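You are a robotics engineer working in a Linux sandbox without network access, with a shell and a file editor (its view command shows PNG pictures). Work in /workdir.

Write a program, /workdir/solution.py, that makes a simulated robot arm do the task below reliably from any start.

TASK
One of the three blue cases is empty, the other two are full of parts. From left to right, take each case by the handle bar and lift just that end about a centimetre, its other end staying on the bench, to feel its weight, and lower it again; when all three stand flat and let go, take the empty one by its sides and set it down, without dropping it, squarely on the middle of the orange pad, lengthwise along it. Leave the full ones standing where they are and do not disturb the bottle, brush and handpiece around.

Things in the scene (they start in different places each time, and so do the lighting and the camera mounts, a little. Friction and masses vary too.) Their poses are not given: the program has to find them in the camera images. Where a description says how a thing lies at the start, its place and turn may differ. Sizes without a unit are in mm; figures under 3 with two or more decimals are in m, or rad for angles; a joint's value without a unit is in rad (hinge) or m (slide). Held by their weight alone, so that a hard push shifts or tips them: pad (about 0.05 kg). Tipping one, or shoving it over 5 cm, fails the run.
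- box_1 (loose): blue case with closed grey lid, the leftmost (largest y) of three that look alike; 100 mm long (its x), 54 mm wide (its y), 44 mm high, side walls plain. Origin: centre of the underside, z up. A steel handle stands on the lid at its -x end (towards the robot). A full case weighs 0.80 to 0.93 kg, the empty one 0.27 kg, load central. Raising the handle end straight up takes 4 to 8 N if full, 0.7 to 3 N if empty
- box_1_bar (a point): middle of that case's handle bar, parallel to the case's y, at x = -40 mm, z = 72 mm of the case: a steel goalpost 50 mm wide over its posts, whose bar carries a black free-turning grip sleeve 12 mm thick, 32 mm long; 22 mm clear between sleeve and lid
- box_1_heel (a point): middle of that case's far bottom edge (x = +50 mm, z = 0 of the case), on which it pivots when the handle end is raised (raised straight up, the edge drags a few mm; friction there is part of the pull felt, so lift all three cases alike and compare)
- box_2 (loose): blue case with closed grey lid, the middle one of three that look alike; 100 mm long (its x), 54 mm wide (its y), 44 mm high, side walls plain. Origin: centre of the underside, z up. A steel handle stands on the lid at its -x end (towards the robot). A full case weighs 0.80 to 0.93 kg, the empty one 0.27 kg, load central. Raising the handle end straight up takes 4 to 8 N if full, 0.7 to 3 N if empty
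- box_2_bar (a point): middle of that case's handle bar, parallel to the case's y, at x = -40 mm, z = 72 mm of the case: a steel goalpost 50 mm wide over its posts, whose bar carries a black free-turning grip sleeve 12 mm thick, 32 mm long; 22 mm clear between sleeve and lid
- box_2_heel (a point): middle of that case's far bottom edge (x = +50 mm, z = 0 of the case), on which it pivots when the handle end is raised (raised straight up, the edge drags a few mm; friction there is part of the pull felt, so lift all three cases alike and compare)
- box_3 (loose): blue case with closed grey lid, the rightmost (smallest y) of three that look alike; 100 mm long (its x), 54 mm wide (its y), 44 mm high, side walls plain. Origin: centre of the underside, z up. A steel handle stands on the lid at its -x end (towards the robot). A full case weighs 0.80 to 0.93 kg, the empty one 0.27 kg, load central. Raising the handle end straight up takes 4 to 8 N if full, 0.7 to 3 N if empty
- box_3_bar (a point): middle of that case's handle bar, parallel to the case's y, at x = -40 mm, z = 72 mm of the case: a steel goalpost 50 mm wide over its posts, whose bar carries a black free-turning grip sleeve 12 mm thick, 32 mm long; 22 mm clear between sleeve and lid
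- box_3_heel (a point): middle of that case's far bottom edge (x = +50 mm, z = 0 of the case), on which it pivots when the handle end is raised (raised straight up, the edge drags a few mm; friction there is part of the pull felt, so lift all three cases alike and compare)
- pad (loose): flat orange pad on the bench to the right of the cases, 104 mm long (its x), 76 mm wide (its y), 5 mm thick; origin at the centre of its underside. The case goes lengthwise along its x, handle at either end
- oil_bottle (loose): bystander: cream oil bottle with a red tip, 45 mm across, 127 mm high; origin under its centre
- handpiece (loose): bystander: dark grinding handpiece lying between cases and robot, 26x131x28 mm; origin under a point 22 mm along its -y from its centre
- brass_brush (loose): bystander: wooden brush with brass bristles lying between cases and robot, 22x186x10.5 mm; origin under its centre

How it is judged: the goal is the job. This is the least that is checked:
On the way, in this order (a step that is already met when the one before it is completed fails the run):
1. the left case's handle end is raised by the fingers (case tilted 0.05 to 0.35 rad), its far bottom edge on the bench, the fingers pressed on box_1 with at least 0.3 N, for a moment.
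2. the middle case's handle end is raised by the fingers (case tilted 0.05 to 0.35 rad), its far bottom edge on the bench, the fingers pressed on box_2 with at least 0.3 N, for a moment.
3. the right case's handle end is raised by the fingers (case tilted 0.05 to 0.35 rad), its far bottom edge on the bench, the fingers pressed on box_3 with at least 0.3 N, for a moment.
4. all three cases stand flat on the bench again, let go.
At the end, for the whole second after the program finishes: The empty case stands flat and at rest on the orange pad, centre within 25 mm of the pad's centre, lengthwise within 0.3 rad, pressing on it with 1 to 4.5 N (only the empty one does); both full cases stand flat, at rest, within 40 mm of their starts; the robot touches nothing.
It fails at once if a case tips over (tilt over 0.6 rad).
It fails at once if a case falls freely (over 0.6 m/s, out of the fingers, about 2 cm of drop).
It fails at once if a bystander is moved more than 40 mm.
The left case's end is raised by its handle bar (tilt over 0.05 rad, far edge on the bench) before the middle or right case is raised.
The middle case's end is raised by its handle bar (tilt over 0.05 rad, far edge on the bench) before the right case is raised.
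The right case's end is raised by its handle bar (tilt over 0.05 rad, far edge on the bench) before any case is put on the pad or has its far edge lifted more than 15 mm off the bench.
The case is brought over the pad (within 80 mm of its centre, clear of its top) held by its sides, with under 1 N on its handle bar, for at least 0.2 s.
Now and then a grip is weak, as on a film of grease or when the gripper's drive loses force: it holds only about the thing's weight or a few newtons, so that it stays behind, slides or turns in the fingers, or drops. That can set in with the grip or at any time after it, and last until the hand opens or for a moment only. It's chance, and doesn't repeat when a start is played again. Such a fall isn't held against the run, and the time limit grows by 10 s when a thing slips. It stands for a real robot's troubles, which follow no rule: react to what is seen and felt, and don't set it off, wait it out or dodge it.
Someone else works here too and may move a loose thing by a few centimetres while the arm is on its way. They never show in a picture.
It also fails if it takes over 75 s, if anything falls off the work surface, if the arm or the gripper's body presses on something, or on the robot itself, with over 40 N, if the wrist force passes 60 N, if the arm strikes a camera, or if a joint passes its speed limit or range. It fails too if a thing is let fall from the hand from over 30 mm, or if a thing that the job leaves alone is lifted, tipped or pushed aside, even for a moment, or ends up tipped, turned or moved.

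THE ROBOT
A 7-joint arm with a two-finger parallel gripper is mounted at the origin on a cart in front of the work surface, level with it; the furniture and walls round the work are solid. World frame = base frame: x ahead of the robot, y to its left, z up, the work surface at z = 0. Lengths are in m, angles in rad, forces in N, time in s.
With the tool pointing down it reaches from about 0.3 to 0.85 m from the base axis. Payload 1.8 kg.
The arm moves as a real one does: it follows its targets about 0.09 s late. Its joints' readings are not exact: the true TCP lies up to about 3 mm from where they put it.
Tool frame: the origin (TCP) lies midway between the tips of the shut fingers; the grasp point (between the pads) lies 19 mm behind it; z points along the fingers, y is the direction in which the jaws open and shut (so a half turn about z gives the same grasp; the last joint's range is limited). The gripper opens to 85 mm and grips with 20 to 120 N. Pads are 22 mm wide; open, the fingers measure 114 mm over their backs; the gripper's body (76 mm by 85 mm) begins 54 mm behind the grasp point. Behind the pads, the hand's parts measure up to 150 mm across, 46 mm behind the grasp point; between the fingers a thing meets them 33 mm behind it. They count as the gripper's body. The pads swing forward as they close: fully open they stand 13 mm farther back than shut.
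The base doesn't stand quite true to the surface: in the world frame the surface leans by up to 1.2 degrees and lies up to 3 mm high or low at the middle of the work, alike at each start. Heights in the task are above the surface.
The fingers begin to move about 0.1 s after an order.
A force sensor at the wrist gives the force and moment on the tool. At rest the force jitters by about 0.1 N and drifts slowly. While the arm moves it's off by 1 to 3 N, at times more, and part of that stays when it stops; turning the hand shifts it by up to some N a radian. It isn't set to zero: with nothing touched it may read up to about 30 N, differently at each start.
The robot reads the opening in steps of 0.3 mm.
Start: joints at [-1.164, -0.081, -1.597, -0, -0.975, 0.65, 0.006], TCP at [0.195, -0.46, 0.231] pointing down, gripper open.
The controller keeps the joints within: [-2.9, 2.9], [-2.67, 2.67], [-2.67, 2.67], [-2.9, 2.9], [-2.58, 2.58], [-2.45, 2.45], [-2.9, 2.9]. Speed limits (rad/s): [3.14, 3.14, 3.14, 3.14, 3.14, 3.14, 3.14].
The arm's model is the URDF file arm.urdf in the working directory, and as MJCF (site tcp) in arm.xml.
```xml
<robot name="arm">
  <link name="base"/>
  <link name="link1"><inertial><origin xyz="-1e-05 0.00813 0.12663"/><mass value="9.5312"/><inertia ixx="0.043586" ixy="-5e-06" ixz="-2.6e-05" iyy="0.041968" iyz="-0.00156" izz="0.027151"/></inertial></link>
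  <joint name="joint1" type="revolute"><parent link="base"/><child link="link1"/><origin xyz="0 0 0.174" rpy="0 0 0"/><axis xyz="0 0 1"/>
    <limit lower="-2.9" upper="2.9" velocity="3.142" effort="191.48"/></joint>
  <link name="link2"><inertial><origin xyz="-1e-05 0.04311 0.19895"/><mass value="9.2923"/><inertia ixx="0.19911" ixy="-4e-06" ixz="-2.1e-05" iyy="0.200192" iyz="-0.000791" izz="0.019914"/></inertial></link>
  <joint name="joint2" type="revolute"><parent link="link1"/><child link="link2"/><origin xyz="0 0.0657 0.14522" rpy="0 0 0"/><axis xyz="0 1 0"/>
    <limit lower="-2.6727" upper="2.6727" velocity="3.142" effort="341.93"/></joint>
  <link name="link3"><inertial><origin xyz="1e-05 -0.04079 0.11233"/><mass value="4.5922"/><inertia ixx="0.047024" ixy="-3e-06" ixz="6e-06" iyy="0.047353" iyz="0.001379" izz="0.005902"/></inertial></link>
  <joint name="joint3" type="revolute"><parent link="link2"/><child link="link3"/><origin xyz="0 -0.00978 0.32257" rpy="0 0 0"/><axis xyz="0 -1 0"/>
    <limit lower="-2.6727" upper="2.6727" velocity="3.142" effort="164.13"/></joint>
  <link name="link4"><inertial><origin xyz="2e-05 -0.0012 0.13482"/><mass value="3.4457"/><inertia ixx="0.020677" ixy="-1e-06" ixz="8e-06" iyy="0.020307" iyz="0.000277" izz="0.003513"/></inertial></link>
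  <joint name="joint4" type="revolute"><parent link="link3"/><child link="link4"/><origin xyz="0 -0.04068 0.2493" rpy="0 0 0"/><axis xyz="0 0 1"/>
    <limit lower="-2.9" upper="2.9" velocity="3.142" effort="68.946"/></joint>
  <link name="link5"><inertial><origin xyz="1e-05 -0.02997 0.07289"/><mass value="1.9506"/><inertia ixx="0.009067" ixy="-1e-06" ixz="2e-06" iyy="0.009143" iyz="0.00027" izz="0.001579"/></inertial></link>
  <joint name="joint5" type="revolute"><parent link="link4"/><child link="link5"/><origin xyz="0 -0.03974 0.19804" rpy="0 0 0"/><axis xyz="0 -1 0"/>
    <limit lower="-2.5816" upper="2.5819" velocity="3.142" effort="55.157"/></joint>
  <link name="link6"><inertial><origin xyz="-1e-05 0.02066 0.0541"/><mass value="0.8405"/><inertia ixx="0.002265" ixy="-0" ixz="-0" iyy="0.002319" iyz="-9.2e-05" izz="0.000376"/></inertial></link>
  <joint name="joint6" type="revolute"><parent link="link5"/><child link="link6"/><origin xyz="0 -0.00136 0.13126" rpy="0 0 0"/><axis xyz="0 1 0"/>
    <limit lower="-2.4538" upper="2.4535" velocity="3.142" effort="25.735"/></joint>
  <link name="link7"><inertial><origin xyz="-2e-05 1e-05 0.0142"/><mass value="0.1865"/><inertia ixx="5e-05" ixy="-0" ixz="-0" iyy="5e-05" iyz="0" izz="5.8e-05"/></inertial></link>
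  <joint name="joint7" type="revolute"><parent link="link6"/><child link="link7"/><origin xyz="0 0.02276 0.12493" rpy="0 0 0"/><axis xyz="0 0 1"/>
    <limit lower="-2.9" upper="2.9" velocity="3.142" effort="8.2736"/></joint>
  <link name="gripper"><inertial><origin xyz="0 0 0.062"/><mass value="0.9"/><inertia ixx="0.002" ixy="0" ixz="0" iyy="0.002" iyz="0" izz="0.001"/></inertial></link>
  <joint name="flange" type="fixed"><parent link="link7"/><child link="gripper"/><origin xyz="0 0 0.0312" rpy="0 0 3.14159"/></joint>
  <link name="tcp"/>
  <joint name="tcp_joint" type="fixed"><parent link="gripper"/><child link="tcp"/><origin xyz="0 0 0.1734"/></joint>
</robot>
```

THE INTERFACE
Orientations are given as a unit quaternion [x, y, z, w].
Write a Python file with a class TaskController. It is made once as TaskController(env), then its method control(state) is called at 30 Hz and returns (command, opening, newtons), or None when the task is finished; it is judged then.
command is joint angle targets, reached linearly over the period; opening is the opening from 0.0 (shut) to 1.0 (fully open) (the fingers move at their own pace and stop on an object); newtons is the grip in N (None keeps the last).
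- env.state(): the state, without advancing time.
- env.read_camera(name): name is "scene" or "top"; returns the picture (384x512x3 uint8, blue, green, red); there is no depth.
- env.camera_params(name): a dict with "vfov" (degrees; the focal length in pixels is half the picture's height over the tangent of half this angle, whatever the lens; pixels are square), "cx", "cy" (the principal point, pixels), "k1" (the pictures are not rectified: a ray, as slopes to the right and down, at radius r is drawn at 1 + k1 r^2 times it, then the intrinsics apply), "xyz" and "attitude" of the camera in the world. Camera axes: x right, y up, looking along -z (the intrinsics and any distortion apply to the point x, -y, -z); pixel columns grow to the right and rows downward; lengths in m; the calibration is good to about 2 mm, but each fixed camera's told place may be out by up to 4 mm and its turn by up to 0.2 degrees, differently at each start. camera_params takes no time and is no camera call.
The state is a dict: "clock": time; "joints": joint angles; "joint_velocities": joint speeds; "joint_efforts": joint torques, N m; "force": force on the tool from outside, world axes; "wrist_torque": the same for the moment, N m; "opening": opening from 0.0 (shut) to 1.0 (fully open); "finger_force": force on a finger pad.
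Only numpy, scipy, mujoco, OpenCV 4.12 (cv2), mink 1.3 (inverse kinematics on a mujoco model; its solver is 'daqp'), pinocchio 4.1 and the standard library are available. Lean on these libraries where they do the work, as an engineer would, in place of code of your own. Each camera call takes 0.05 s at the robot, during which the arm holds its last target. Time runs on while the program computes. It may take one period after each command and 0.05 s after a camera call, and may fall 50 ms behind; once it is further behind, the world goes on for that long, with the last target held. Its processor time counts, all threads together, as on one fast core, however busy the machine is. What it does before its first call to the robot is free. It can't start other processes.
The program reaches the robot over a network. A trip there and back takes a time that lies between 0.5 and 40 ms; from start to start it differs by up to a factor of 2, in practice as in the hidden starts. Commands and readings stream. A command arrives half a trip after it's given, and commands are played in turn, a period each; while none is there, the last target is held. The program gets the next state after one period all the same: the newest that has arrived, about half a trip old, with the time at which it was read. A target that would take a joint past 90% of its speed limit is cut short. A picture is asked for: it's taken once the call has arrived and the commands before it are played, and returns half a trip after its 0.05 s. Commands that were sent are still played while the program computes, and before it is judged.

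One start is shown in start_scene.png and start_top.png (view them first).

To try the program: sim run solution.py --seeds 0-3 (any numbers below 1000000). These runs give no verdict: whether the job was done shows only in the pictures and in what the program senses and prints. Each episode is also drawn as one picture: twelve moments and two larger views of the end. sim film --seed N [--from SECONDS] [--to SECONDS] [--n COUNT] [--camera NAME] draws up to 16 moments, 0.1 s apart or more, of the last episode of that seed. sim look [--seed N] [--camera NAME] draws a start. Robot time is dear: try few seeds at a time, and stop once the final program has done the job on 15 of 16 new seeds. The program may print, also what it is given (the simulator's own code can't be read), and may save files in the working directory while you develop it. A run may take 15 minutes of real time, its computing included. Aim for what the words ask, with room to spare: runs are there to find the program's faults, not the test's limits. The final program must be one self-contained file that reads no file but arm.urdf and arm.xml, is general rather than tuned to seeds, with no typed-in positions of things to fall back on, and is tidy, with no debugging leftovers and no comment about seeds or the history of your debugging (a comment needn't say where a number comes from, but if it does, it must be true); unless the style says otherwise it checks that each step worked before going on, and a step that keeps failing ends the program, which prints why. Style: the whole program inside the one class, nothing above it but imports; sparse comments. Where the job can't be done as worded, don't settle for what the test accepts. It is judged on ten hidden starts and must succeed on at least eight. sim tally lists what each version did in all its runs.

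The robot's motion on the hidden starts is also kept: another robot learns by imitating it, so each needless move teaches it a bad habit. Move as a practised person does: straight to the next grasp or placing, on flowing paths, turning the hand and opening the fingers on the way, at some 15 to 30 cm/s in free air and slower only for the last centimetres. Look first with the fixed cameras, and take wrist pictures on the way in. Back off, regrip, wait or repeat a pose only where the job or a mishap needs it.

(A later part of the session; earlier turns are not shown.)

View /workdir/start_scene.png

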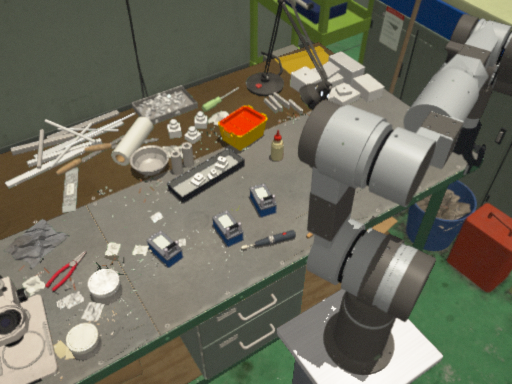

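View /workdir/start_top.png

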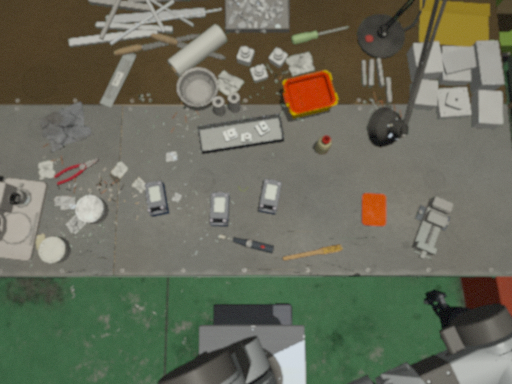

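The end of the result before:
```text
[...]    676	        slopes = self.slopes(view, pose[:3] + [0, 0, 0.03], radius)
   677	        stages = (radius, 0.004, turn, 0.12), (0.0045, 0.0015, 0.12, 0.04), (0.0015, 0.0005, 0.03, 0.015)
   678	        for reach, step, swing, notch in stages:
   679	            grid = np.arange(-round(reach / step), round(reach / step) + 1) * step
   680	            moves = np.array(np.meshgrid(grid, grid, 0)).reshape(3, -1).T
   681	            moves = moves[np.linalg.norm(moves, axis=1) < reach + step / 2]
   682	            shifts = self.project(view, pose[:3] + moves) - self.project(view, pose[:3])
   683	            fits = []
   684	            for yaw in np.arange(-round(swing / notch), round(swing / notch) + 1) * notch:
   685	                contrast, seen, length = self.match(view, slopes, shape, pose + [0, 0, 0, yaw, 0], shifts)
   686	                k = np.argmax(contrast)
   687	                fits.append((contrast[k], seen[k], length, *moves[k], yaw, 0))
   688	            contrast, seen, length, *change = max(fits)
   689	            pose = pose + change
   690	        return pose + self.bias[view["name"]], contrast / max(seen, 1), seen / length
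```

```bash
cd /workdir; python - <<'E'
from ed import Ed
e=Ed()
e.rep('''            if self.gap() > clear and self.state["finger_force"] < 2:
''','''            if self.gap() > (clear if self.state["finger_force"] < 2 else opening - 0.003):
''')
e.rep('''        print("The empty case stands on the pad.")
''','''        miss = np.hypot(*(self.cases[doubtful[0]] - self.pad)[:2])
        print(f"The empty case stands on the pad, {miss * 1e3:.0f} mm from its middle.")
''')
e.rep('''            set_down = self.holding(self.WIDTH) and (yield from self.carry(i)) and (yield from self.set_down(i))''','''            placed = self.holding(self.WIDTH) and (yield from self.carry(i)) and (yield from self.set_down(i))''')
e.rep('if set_down and','if placed and');e.rep('if not set_down:','if not placed:')
e.save()
E
cat > ends.py <<'E'
import sys,glob,cv2,numpy as np,os
T=[]
for s in sys.argv[1:]:
    im=cv2.imread(max(glob.glob('pics/film_*_%s.png'%s),key=os.path.getmtime));t=cv2.resize(im[790:1030,120:540],None,fx=2,fy=2,interpolation=cv2.INTER_CUBIC);cv2.putText(t,s,(5,25),0,.8,(0,255,255),2);T.append(t)
T+=[T[0]*0]*(len(T)%2)
cv2.imwrite('z1.png',np.vstack([np.hstack(T[i:i+2]) for i in range(0,len(T),2)]))
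E
sim run solution.py --seeds 2000-2003 | grep -v "drawn\|printed"; python ends.py 2000 2001 2002 2003
```

View /workdir/z1.png

```text
seed 2000: ran (26.6 s, 0.12 s of it while the program computed)
  peaks (forces smoothed over 0.04 s; joint_speed as a share of its limit): {'wrist_N': 6.36, 'joint_speed': 0.31}; upsets: ['pad was moved 18 mm at 11.7 s']
    Pulls [1.2 5.1 4.8] N: case 1 is the empty one.
    The empty case stands on the pad, 4 mm from its middle.
seed 2001: ran (26.07 s, 0.1 s of it while the program computed)
  peaks (forces smoothed over 0.04 s; joint_speed as a share of its limit): {'wrist_N': 6.54, 'joint_speed': 0.44}
    Pulls [4.6 1.7 5.1] N: case 2 is the empty one.
    The empty case stands on the pad, 5 mm from its middle.
seed 2002: ran (24.81 s, 0.12 s of it while the program computed)
  peaks (forces smoothed over 0.04 s; joint_speed as a share of its limit): {'wrist_N': 9.2, 'joint_speed': 0.51}
    Pulls [5.2 4.6 1.8] N: case 3 is the empty one.
    The empty case stands on the pad, 0 mm from its middle.
seed 2003: ran (24.67 s, 0.11 s of it while the program computed)
  peaks (forces smoothed over 0.04 s; joint_speed as a share of its limit): {'wrist_N': 5.91, 'joint_speed': 0.52}
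    Pulls [4.9 5.3 1.2] N: case 3 is the empty one.
    The empty case stands on the pad, 4 mm from its middle.
4 run
```

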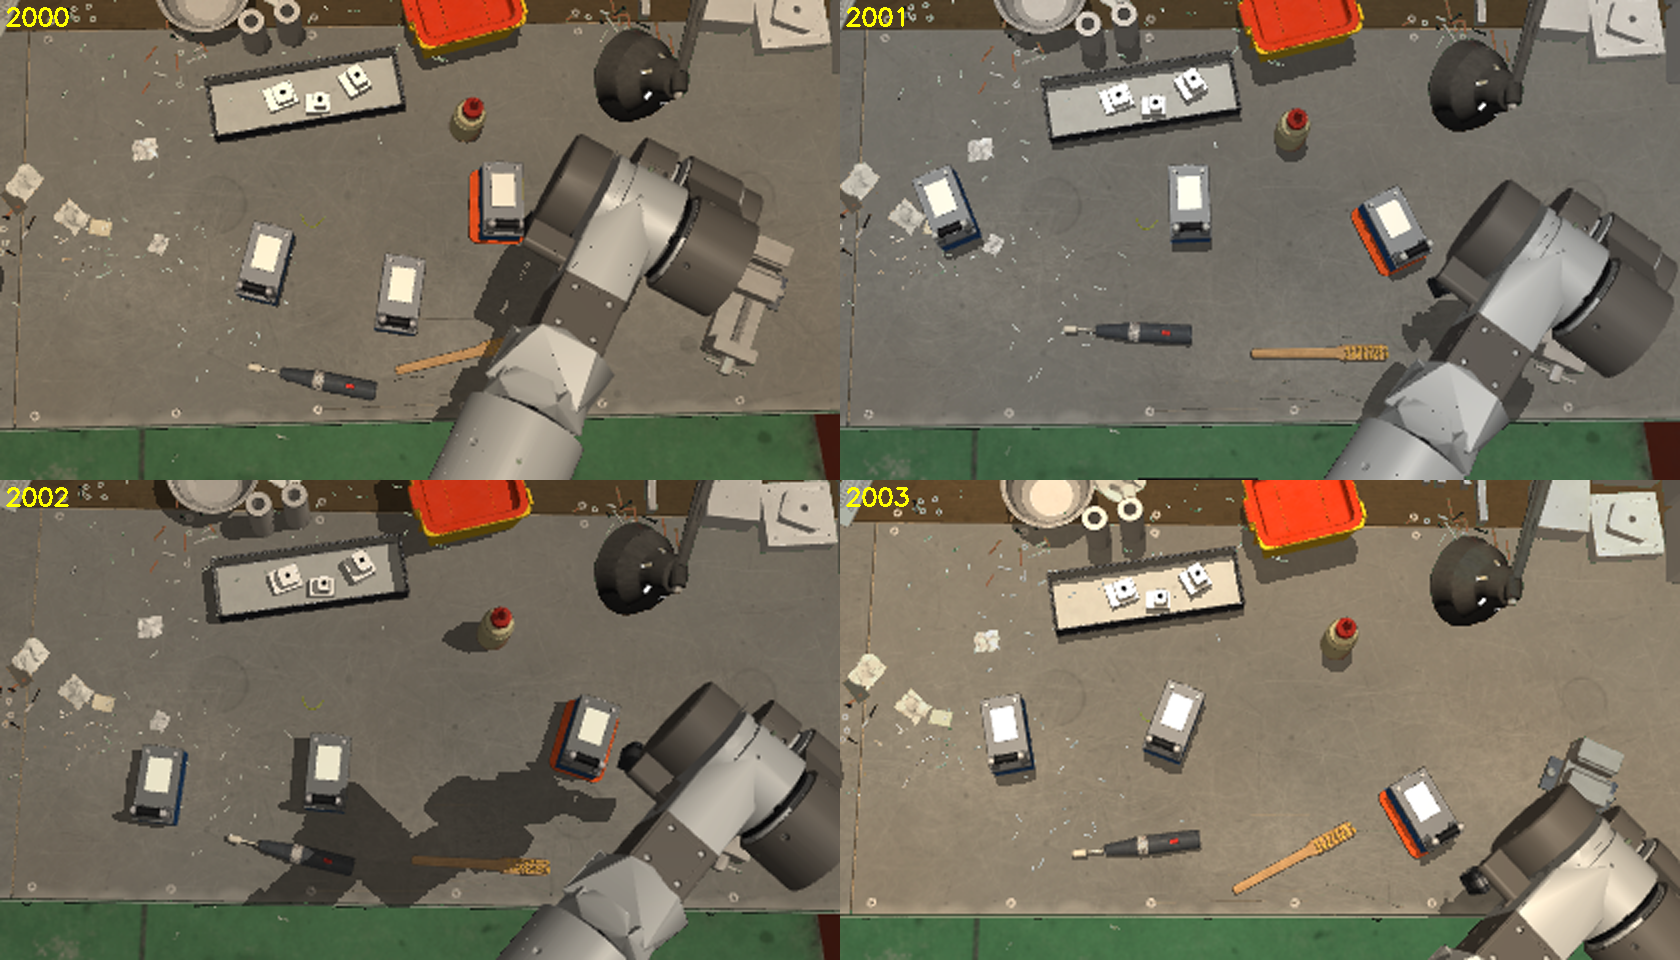

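```bash
cd /workdir; sim run solution.py --seeds 2004-2009 | grep -v "drawn\|printed"; python ends.py 2004 2005 2006 2007 2008 2009
```

View /workdir/z1.png

```text
seed 2004: ran (27.5 s, 0.11 s of it while the program computed)
  peaks (forces smoothed over 0.04 s; joint_speed as a share of its limit): {'wrist_N': 6.33, 'joint_speed': 0.24}; upsets: ['pad was moved 35 mm at 12.1 s']
    Pulls [1.7 4.8 5. ] N: case 1 is the empty one.
    The empty case stands on the pad, 5 mm from its middle.
seed 2005: ran (26.84 s, 0.12 s of it while the program computed)
  peaks (forces smoothed over 0.04 s; joint_speed as a share of its limit): {'wrist_N': 6.86, 'joint_speed': 0.37}; upsets: ['pad was moved 27 mm at 20.7 s']
    Pulls [5.8 1.4 5.1] N: case 2 is the empty one.
    The pad has been moved.
    The empty case stands on the pad, 2 mm from its middle.
seed 2006: ran (26.63 s, 0.12 s of it while the program computed)
  peaks (forces smoothed over 0.04 s; joint_speed as a share of its limit): {'wrist_N': 6.14, 'joint_speed': 0.4}; upsets: ['pad was moved 24 mm at 13.3 s']
    Pulls [1.3 5.2 5.4] N: case 1 is the empty one.
    The empty case stands on the pad, 7 mm from its middle.
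seed 2007: ran (27.5 s, 0.12 s of it while the program computed)
  peaks (forces smoothed over 0.04 s; joint_speed as a share of its limit): {'wrist_N': 5.98, 'joint_speed': 0.41}; upsets: ['pad was moved 34 mm at 21.0 s']
    Pulls [1.7 4.8 5.2] N: case 1 is the empty one.
    The pad has been moved.
    The empty case stands on the pad, 3 mm from its middle.
seed 2008: ran (27.11 s, 0.1 s of it while the program computed)
  peaks (forces smoothed over 0.04 s; joint_speed as a share of its limit): {'wrist_N': 5.91, 'joint_speed': 0.65}
    Pulls [1.9 5.4 5.6] N: case 1 is the empty one.
    The empty case stands on the pad, 4 mm from its middle.
seed 2009: ran (26.36 s, 0.12 s of it while the program computed)
  peaks (forces smoothed over 0.04 s; joint_speed as a share of its limit): {'wrist_N': 6.64, 'joint_speed': 0.35}; upsets: ['pad was moved 31 mm at 19.9 s']
    Pulls [1.7 6.  5.1] N: case 1 is the empty one.
    The pad has been moved.
    The empty case stands on the pad, 5 mm from its middle.
6 run
```

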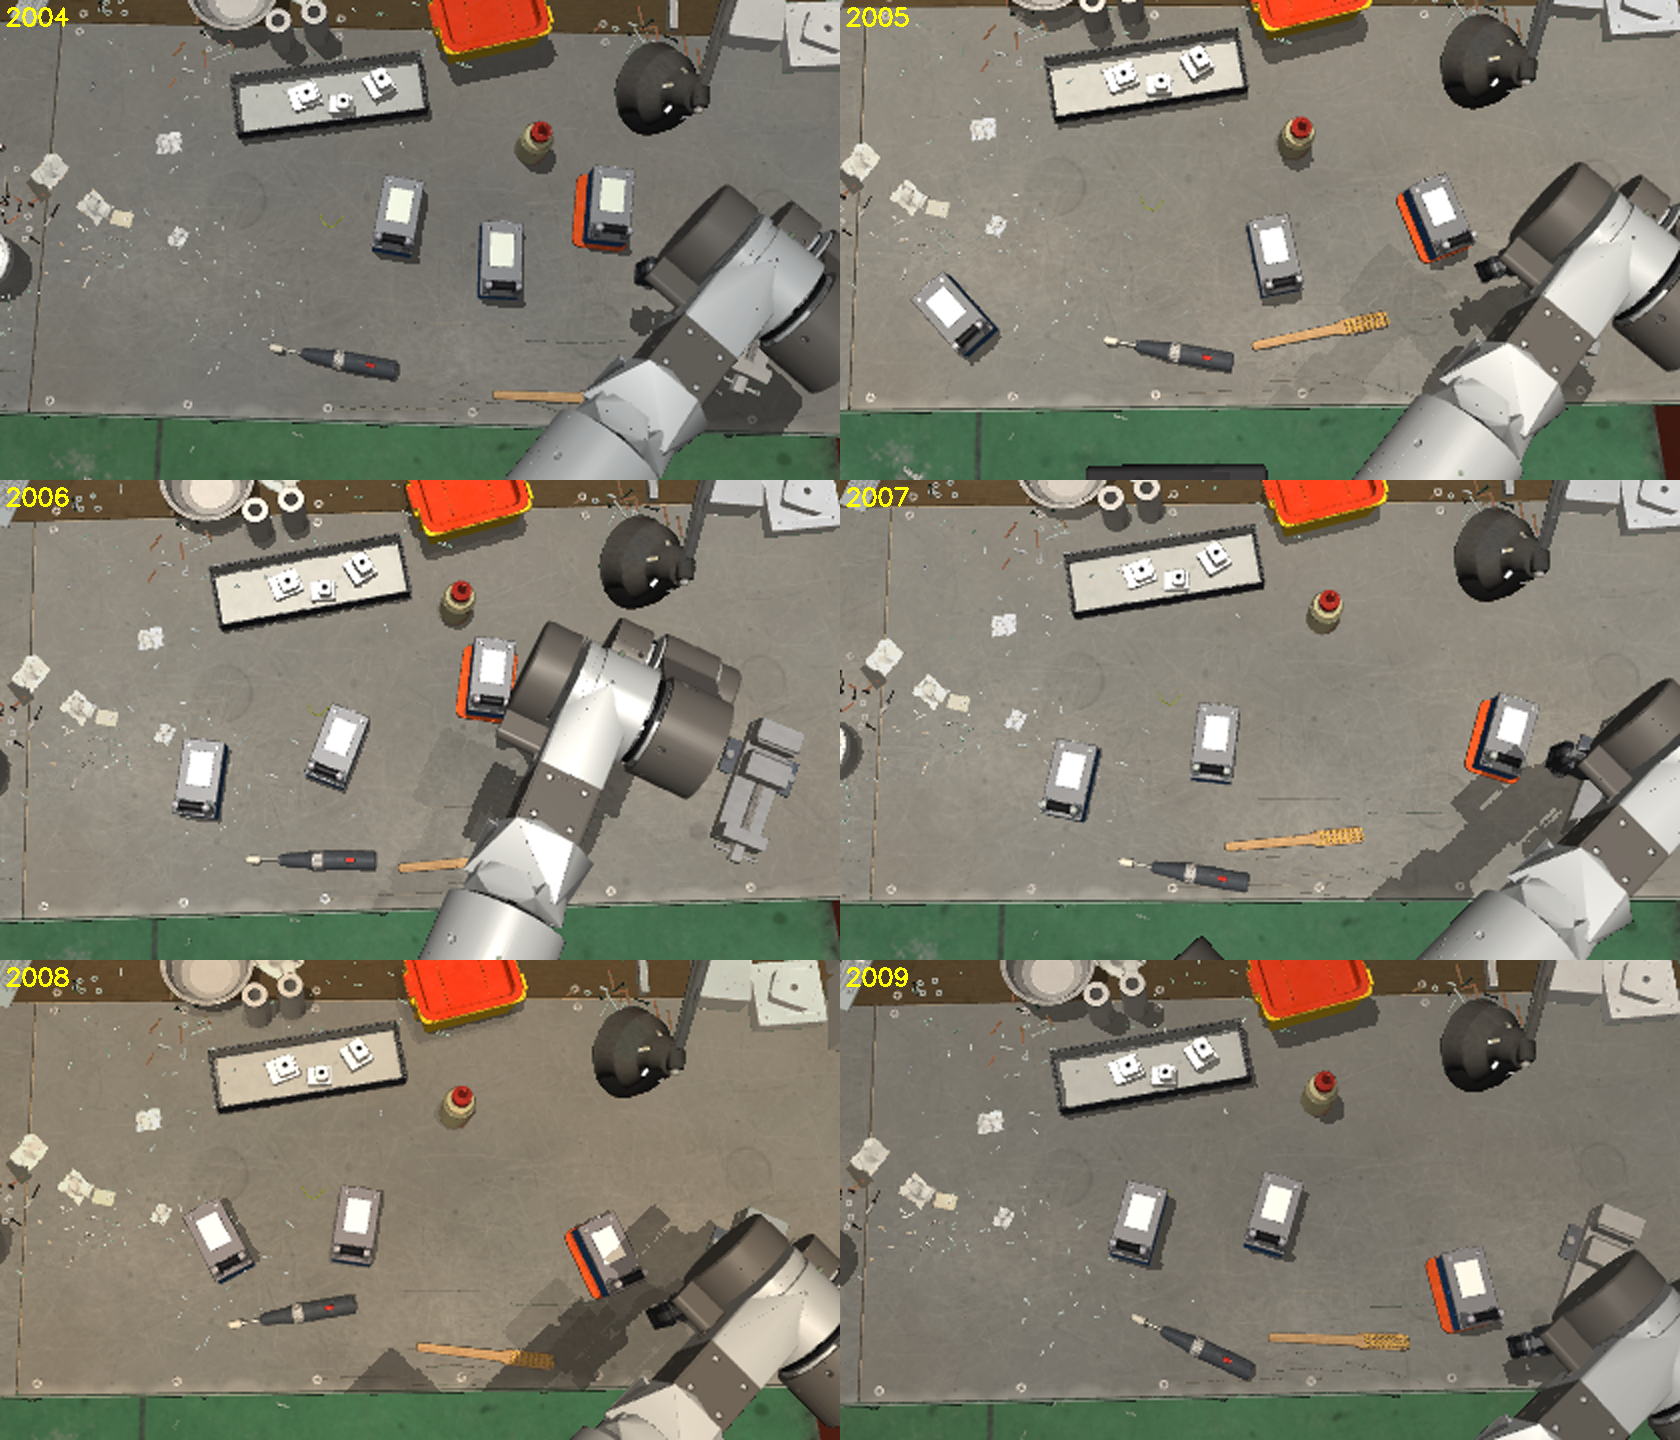

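```bash
cd /workdir; sim run solution.py --seeds 2010-2015 | grep -v "drawn\|printed"; python ends.py 2010 2011 2012 2013 2014 2015; sim tally | tail -12
```

View /workdir/z1.png

```text
seed 2010: ran (25.67 s, 0.15 s of it while the program computed)
  peaks (forces smoothed over 0.04 s; joint_speed as a share of its limit): {'wrist_N': 6.59, 'joint_speed': 0.43}
    Pulls [5.1 2.  5.1] N: case 2 is the empty one.
    The empty case stands on the pad, 3 mm from its middle.
seed 2011: ran (26.93 s, 0.11 s of it while the program computed)
  peaks (forces smoothed over 0.04 s; joint_speed as a share of its limit): {'wrist_N': 6.16, 'joint_speed': 0.46}; upsets: ['pad was moved 30 mm at 20.6 s']
    Pulls [4.5 1.3 4.9] N: case 2 is the empty one.
    The pad has been moved.
    The empty case stands on the pad, 3 mm from its middle.
seed 2012: ran (25.93 s, 0.12 s of it while the program computed)
  peaks (forces smoothed over 0.04 s; joint_speed as a share of its limit): {'wrist_N': 7.38, 'joint_speed': 0.41}
    Pulls [5.1 1.6 5.2] N: case 2 is the empty one.
    The empty case stands on the pad, 5 mm from its middle.
seed 2013: ran (24.79 s, 0.11 s of it while the program computed)
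  peaks (forces smoothed over 0.04 s; joint_speed as a share of its limit): {'wrist_N': 6.6, 'joint_speed': 0.5}; upsets: ['pad was moved 24 mm at 11.9 s']
    Pulls [5.3 5.2 2.1] N: case 3 is the empty one.
    The empty case stands on the pad, 4 mm from its middle.
seed 2014: ran (25.78 s, 0.12 s of it while the program computed)
  peaks (forces smoothed over 0.04 s; joint_speed as a share of its limit): {'wrist_N': 7.1, 'joint_speed': 0.42}; upsets: ['pad was moved 28 mm at 1.4 s']
    Pulls [5.6 2.6 6.7] N: case 2 is the empty one.
    The empty case stands on the pad, 3 mm from its middle.
seed 2015: ran (25.87 s, 0.1 s of it while the program computed)
  peaks (forces smoothed over 0.04 s; joint_speed as a share of its limit): {'wrist_N': 7.16, 'joint_speed': 0.39}; upsets: ['pad was moved 31 mm at 12.1 s']
    Pulls [1.6 5.  4.8] N: case 1 is the empty one.
    The empty case stands on the pad, 6 mm from its middle.
6 run
version 2, probe.py: 7 runs, on seeds 1-7; peak wrist force 1 N, highest fall 0 mm, largest shift of a thing to be left alone 0 mm
version 3, touch.py: 1 runs, on seeds 0; peak wrist force 10 N, highest fall 0 mm, largest shift of a thing to be left alone 0 mm
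version 4, dev.py: 1 runs, on seeds 1; peak wrist force 8 N, highest fall 2 mm, largest shift of a thing to be left alone 707 mm
version 5, dev.py: 4 runs, on seeds 2-5; peak wrist force 1 N, highest fall 0 mm, largest shift of a thing to be left alone 0 mm
version 6, dev.py: 5 runs, on seeds 2-6; peak wrist force 10 N, highest fall 2 mm, largest shift of a thing to be left alone 511 mm
version 7, dev.py: 4 runs, on seeds 7-10; peak wrist force 23 N, highest fall 4 mm, largest shift of a thing to be left alone 780 mm
version 8, dev.py: 5 runs, on seeds 103,106-107,111,115; peak wrist force 12 N, highest fall 4 mm, largest shift of a thing to be left alone 652 mm
version 9, inj.py: 1 runs, on seeds 106; peak wrist force 10 N, highest fall 0 mm, largest shift of a thing to be left alone 291 mm
version 10, inj.py: 1 runs, on seeds 13; peak wrist force 8 N, highest fall 4 mm, largest shift of a thing to be left alone 620 mm
version 11, dev.py: 4 runs, on seeds 14-17; peak wrist force 8 N, highest fall 2 mm, largest shift of a thing to be left alone 640 mm
version 12, inj.py: 1 runs, on seeds 114; peak wrist force 12 N, highest fall 2 mm, largest shift of a thing to be left alone 583 mm
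version 13, solution.py as it stands: 16 runs, on seeds 2000-2015; peak wrist force 9 N, highest fall 4 mm, largest shift of a thing to be left alone 678 mm
```

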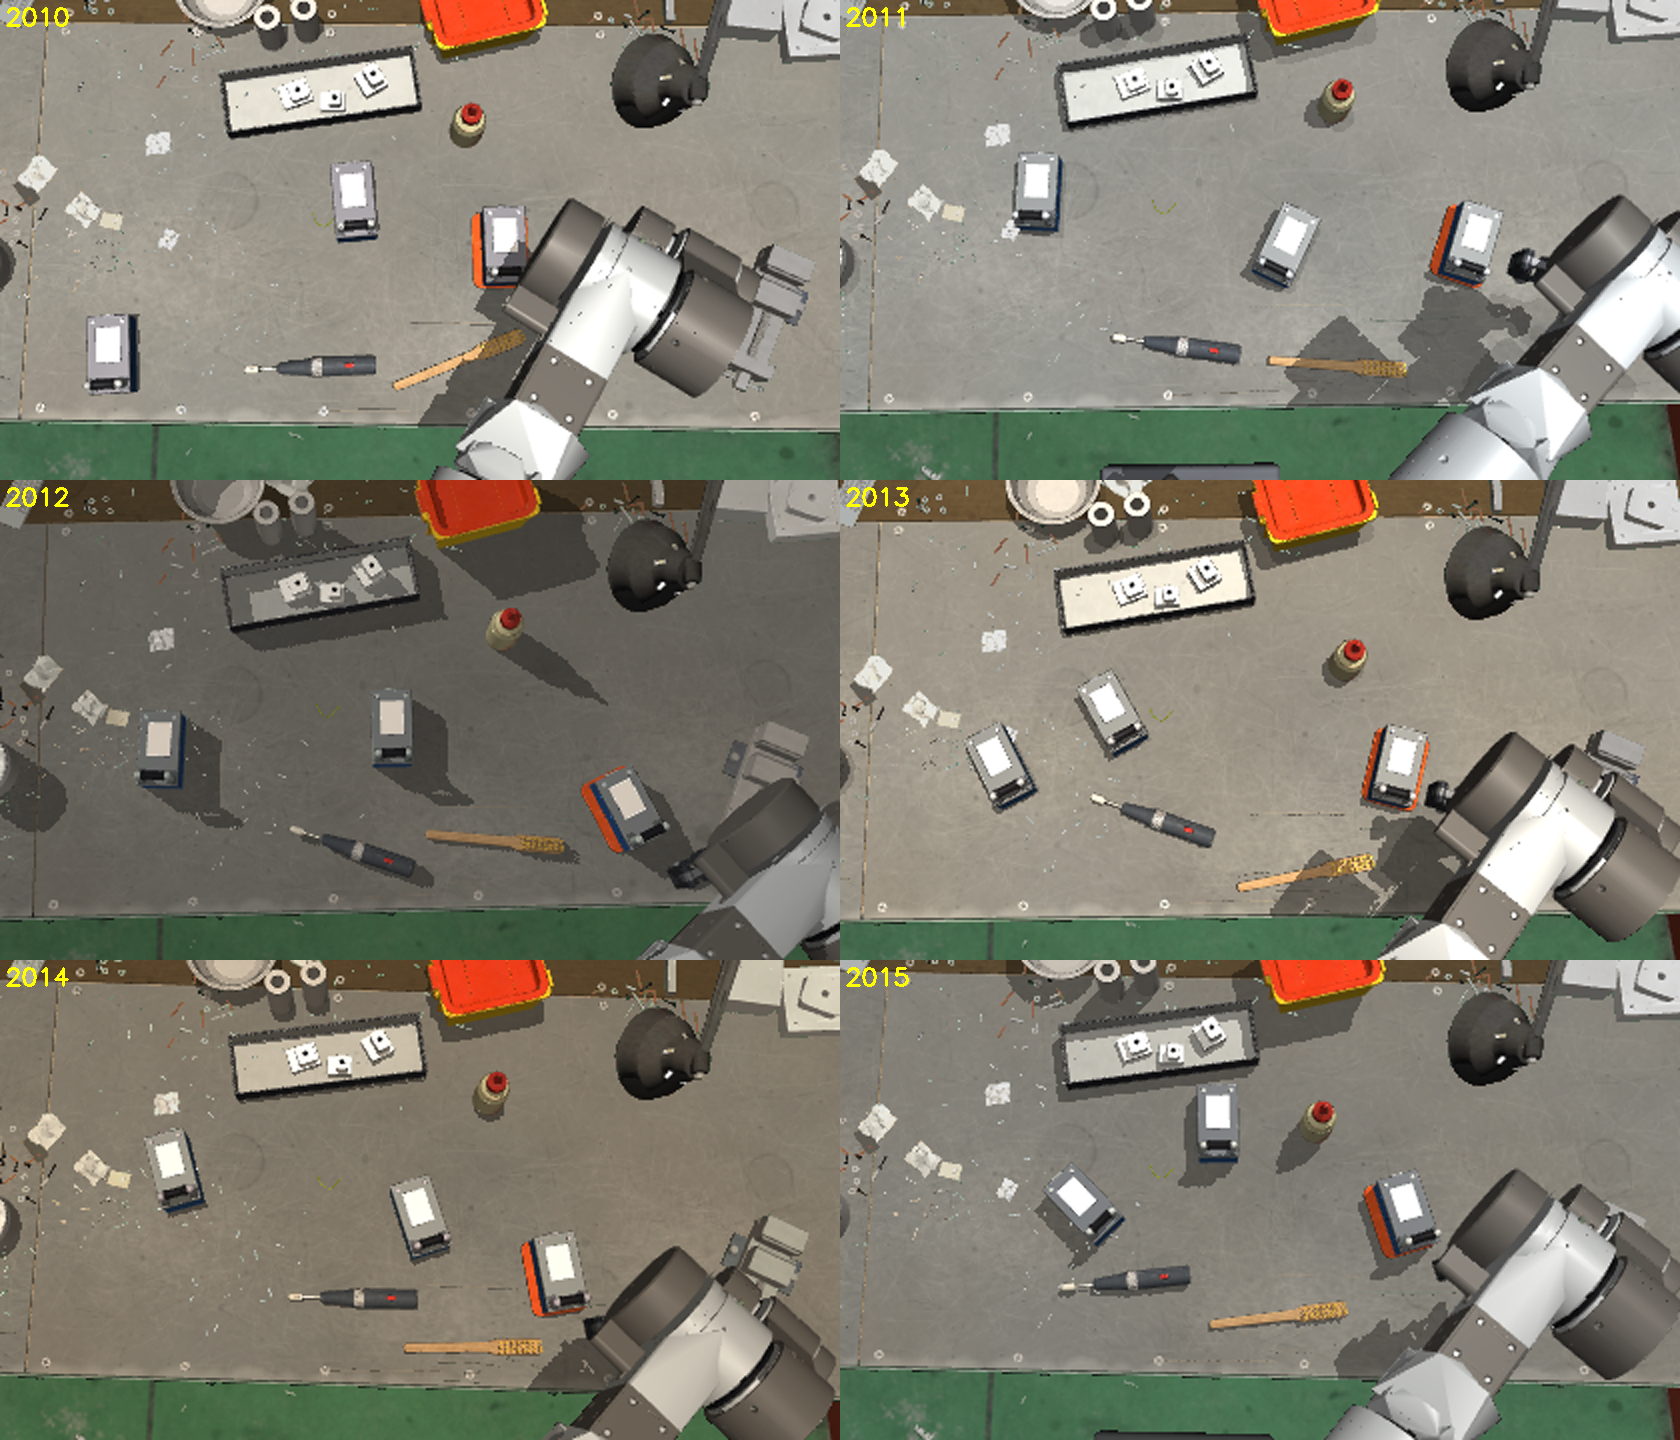

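```bash
cd /workdir; sim tally solution.py | tail -20; for s in $(seq 2000 2015); do sim film --seed $s --camera top --n 2; done | tail -16; python - <<'E'
import pickle,numpy as np,glob
np.set_printoptions(precision=1,suppress=True,linewidth=220)
for f in sorted(glob.glob('data/r0*.pkl')):
    L,P=pickle.load(open(f,'rb'));g=np.flatnonzero((L[:,13]>5)&(L[:,12]>.5));b=g[-1];a=g[np.r_[0,np.flatnonzero(np.diff(g)>1)+1][-1]]
    free=L[b+8:b+25,11].mean();m=np.arange(a,b)[L[a:b,7]>.04]
    print(f[6:9],'carry %.0f mm'%(1e3*np.hypot(*(L[b,5:7]-L[g[0],5:7]))),'weight %.1f'%(free-L[m,11].mean()),'dz %.1f'%(1e3*(L[b,7]-L[a,7])),L[b-9:b+1,11]-free)
E
```

```text
versions 1-1: 1 runs
version 2, probe.py: 7 runs, on seeds 1-7; peak wrist force 1 N, highest fall 0 mm, largest shift of a thing to be left alone 0 mm
version 3, touch.py: 1 runs, on seeds 0; peak wrist force 10 N, highest fall 0 mm, largest shift of a thing to be left alone 0 mm
version 4, dev.py: 1 runs, on seeds 1; peak wrist force 8 N, highest fall 2 mm, largest shift of a thing to be left alone 707 mm
version 5, dev.py: 4 runs, on seeds 2-5; peak wrist force 1 N, highest fall 0 mm, largest shift of a thing to be left alone 0 mm
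version 6, dev.py: 5 runs, on seeds 2-6; peak wrist force 10 N, highest fall 2 mm, largest shift of a thing to be left alone 511 mm
version 7, dev.py: 4 runs, on seeds 7-10; peak wrist force 23 N, highest fall 4 mm, largest shift of a thing to be left alone 780 mm
version 8, dev.py: 5 runs, on seeds 103,106-107,111,115; peak wrist force 12 N, highest fall 4 mm, largest shift of a thing to be left alone 652 mm
version 9, inj.py: 1 runs, on seeds 106; peak wrist force 10 N, highest fall 0 mm, largest shift of a thing to be left alone 291 mm
version 10, inj.py: 1 runs, on seeds 13; peak wrist force 8 N, highest fall 4 mm, largest shift of a thing to be left alone 620 mm
version 11, dev.py: 4 runs, on seeds 14-17; peak wrist force 8 N, highest fall 2 mm, largest shift of a thing to be left alone 640 mm
version 12, inj.py: 1 runs, on seeds 114; peak wrist force 12 N, highest fall 2 mm, largest shift of a thing to be left alone 583 mm
version 13, solution.py as it stands: 16 runs, on seeds 2000-2015; peak wrist force 9 N, highest fall 4 mm, largest shift of a thing to be left alone 678 mm
picture: /workdir/pics/part_0_2000.png
picture: /workdir/pics/part_1_2001.png
picture: /workdir/pics/part_2_2002.png
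picture: /workdir/pics/part_3_2003.png
picture: /workdir/pics/part_4_2004.png
picture: /workdir/pics/part_5_2005.png
picture: /workdir/pics/part_6_2006.png
picture: /workdir/pics/part_7_2007.png
picture: /workdir/pics/part_8_2008.png
picture: /workdir/pics/part_9_2009.png
picture: /workdir/pics/part_10_2010.png
picture: /workdir/pics/part_11_2011.png
picture: /workdir/pics/part_12_2012.png
picture: /workdir/pics/part_13_2013.png
picture: /workdir/pics/part_14_2014.png
picture: /workdir/pics/part_15_2015.png
000 carry 710 mm weight 1.7 dz 6.2 [-2.1 -2.3 -2.2 -2.2 -2.  -2.   3.7  0.2  4.6  4.9]
001 carry 393 mm weight 2.0 dz 6.0 [-2.9 -2.7 -2.2 -2.1 -1.9 -2.2  9.  -0.5  1.8  4.4]
002 carry 252 mm weight 2.9 dz 3.9 [-2.6 -2.7 -2.8 -2.5 -2.7 -1.6 10.6  8.7  8.3 10.6]
003 carry 510 mm weight 1.8 dz 4.7 [-2.2 -2.3 -2.6 -2.8 -2.9 -2.5 15.9  7.   8.5 10.6]
004 carry 293 mm weight 1.2 dz 7.7 [-1.1 -1.7 -1.8 -1.3 -1.5  0.7  2.   1.1  3.9  4.7]
005 carry 124 mm weight 2.2 dz -0.0 [-2.4 -2.7 -2.3 -2.5 -2.6 -2.5 10.  -1.7  0.2  3.4]
006 carry 240 mm weight 1.9 dz 4.8 [-2.5 -2.3 -1.9 -2.  -2.2  0.   8.9 10.4 10.8 11.6]
007 carry 779 mm weight 2.6 dz 8.1 [-2.4 -2.3 -2.7 -3.3 -2.8 -3.5 17.6 -2.3 -2.1 15.6]
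008 carry 552 mm weight 2.5 dz 7.7 [-3.  -2.6 -3.  -0.7  0.6 -0.5  3.2  5.   5.3  7.9]
009 carry 688 mm weight -0.8 dz 7.8 [-0.1 -0.4  1.   1.4  1.3  2.  12.4 12.4 12.  12.7]
010 carry 560 mm weight 2.4 dz 7.0 [-2.7 -2.7 -2.8 -2.2  0.3  1.9  5.6 10.2 12.1 12.7]
011 carry 652 mm weight 3.3 dz 6.8 [-3.7 -3.7 -3.6 -3.4 -3.3 -3.1 12.1 -2.1  1.4  3.2]
012 carry 456 mm weight 2.3 dz 6.8 [-3.1 -3.  -2.9 -2.3 -1.7 -1.4  3.6  4.8  5.7  7.1]
013 carry 291 mm weight 2.9 dz 5.1 [-2.8 -2.7 -2.4 -2.5 -2.8 -2.3  2.6  4.5  6.9  7.3]
014 carry 616 mm weight 2.9 dz 7.3 [-3.3 -3.7 -4.2 -3.7 -3.3 -3.4  2.6 -2.2 -2.6  6.7]
015 carry 288 mm weight 1.9 dz 0.0 [-2.  -1.9 -2.  -1.8  0.8 -1.3  3.1  7.3 10.  11.1]
016 carry 622 mm weight 2.5 dz 8.9 [-2.3 -2.6 -2.9 -1.3  1.1  0.6  5.   6.1  8.   9.9]
017 carry 329 mm weight 2.4 dz 6.8 [-2.9 -2.5 -2.3 -2.1 -1.   1.2  3.5  5.6  7.7  8.7]
018 carry 640 mm weight 3.1 dz 5.5 [-2.8 -2.7 -2.9 -2.7 -2.7 -2.4 15.  -1.7 -0.7  4.5]
019 carry 196 mm weight 2.9 dz 5.0 [-3.4 -2.7 -3.3 -2.9 -2.8 -2.6 11.  -1.5  0.5  2.7]
020 carry 425 mm weight 2.3 dz 6.5 [-2.4 -2.3 -2.   0.3  0.9  2.1  3.8  6.4  8.8  9.6]
021 carry 583 mm weight 2.4 dz 6.4 [-2.3 -2.3 -2.7 -2.4 -2.2 -2.7 11.2 11.9 14.   9.5]
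```

```bash
cd /workdir; python - <<'E'
import cv2,glob,numpy as np
T=[]
for k in range(16):
    im=cv2.imread('pics/part_%d_%d.png'%(k,2000+k))
    if k==0:print(im.shape)
    h,w=im.shape[:2];c=round(w/(h*4/3));W=w//c;a,b=im[:,:W],im[:,W:2*W]
    t=np.dstack([cv2.cvtColor(x,cv2.COLOR_BGR2GRAY) for x in(a,a,b)])[int(h*.3):int(h*.75),int(W*.2):int(W*.8)]
    t=cv2.resize(t,(480,270),interpolation=cv2.INTER_CUBIC);cv2.putText(t,str(2000+k),(3,15),0,.5,(0,255,255));T.append(t)
cv2.imwrite('z1.png',np.vstack([np.hstack(T[i:i+4]) for i in range(0,16,4)]))
E
```

View /workdir/z1.png

```text
(450, 1200, 3)
```

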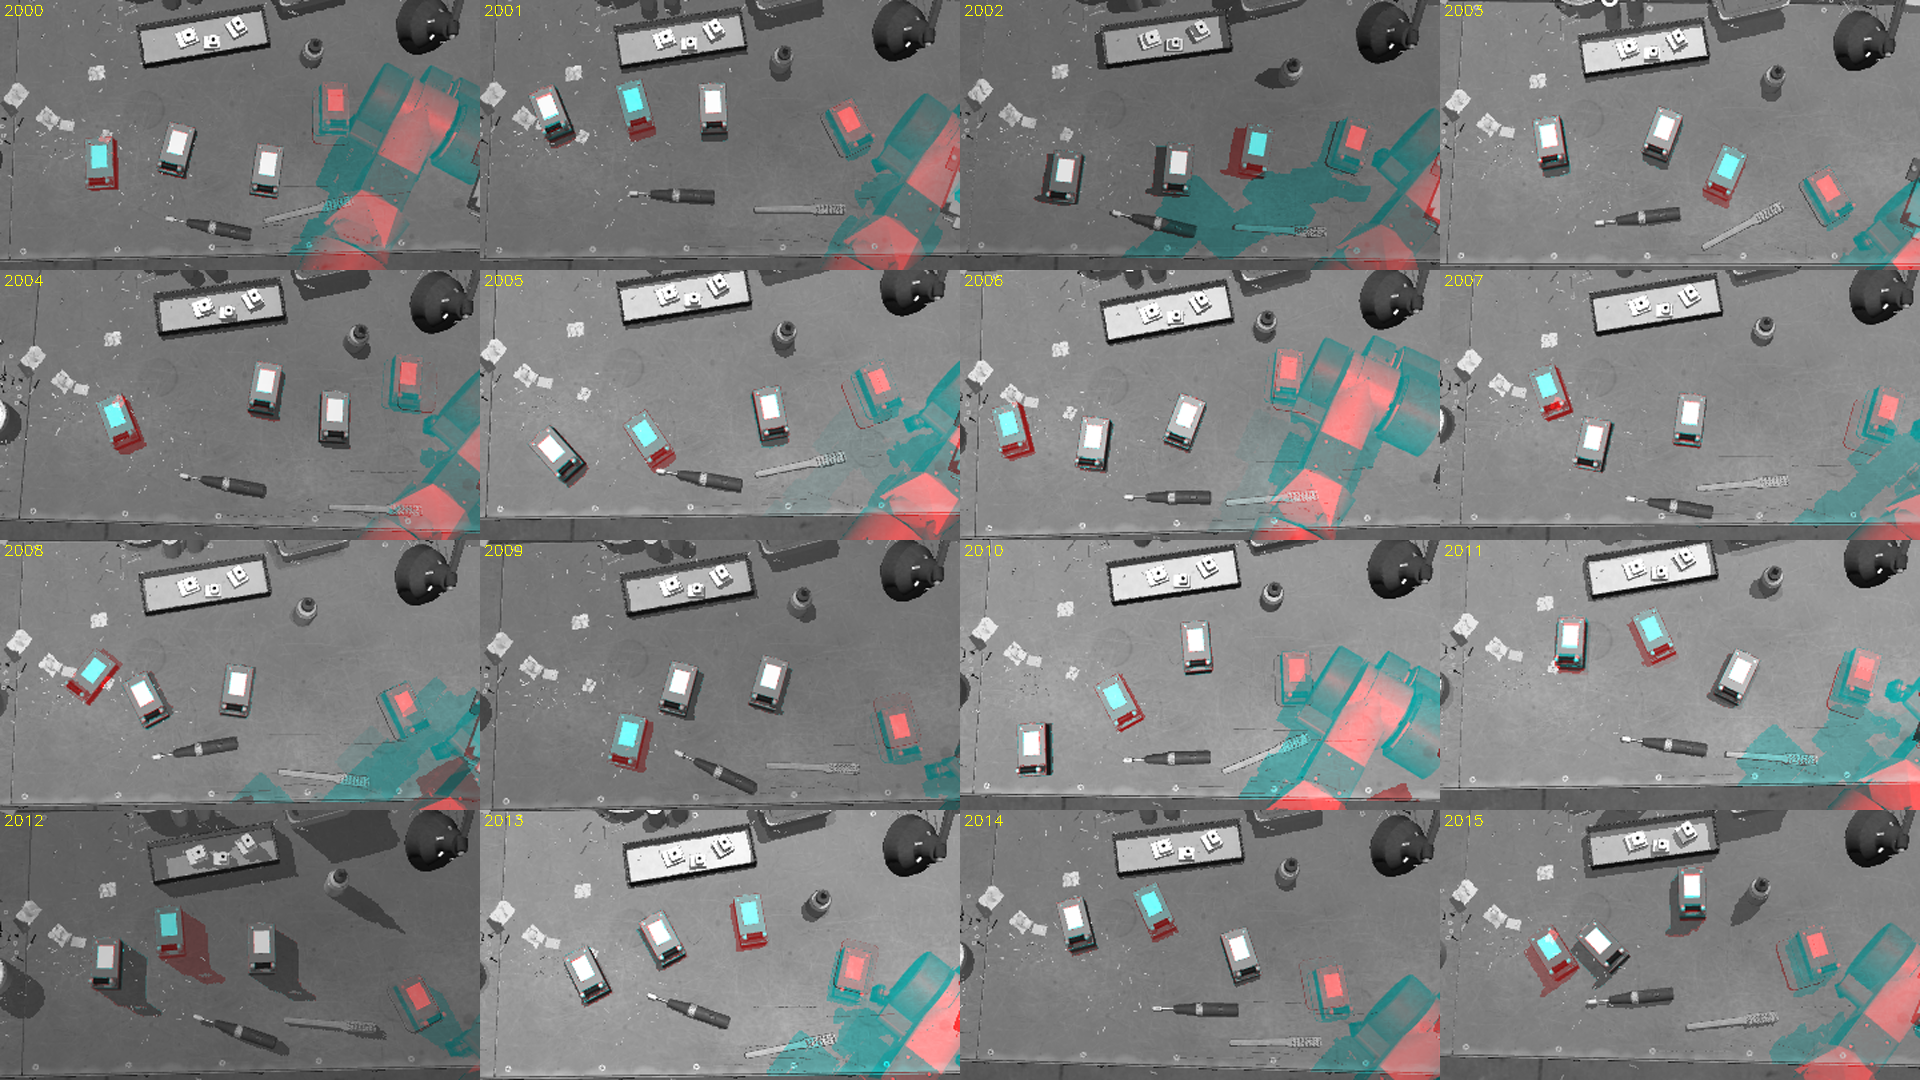

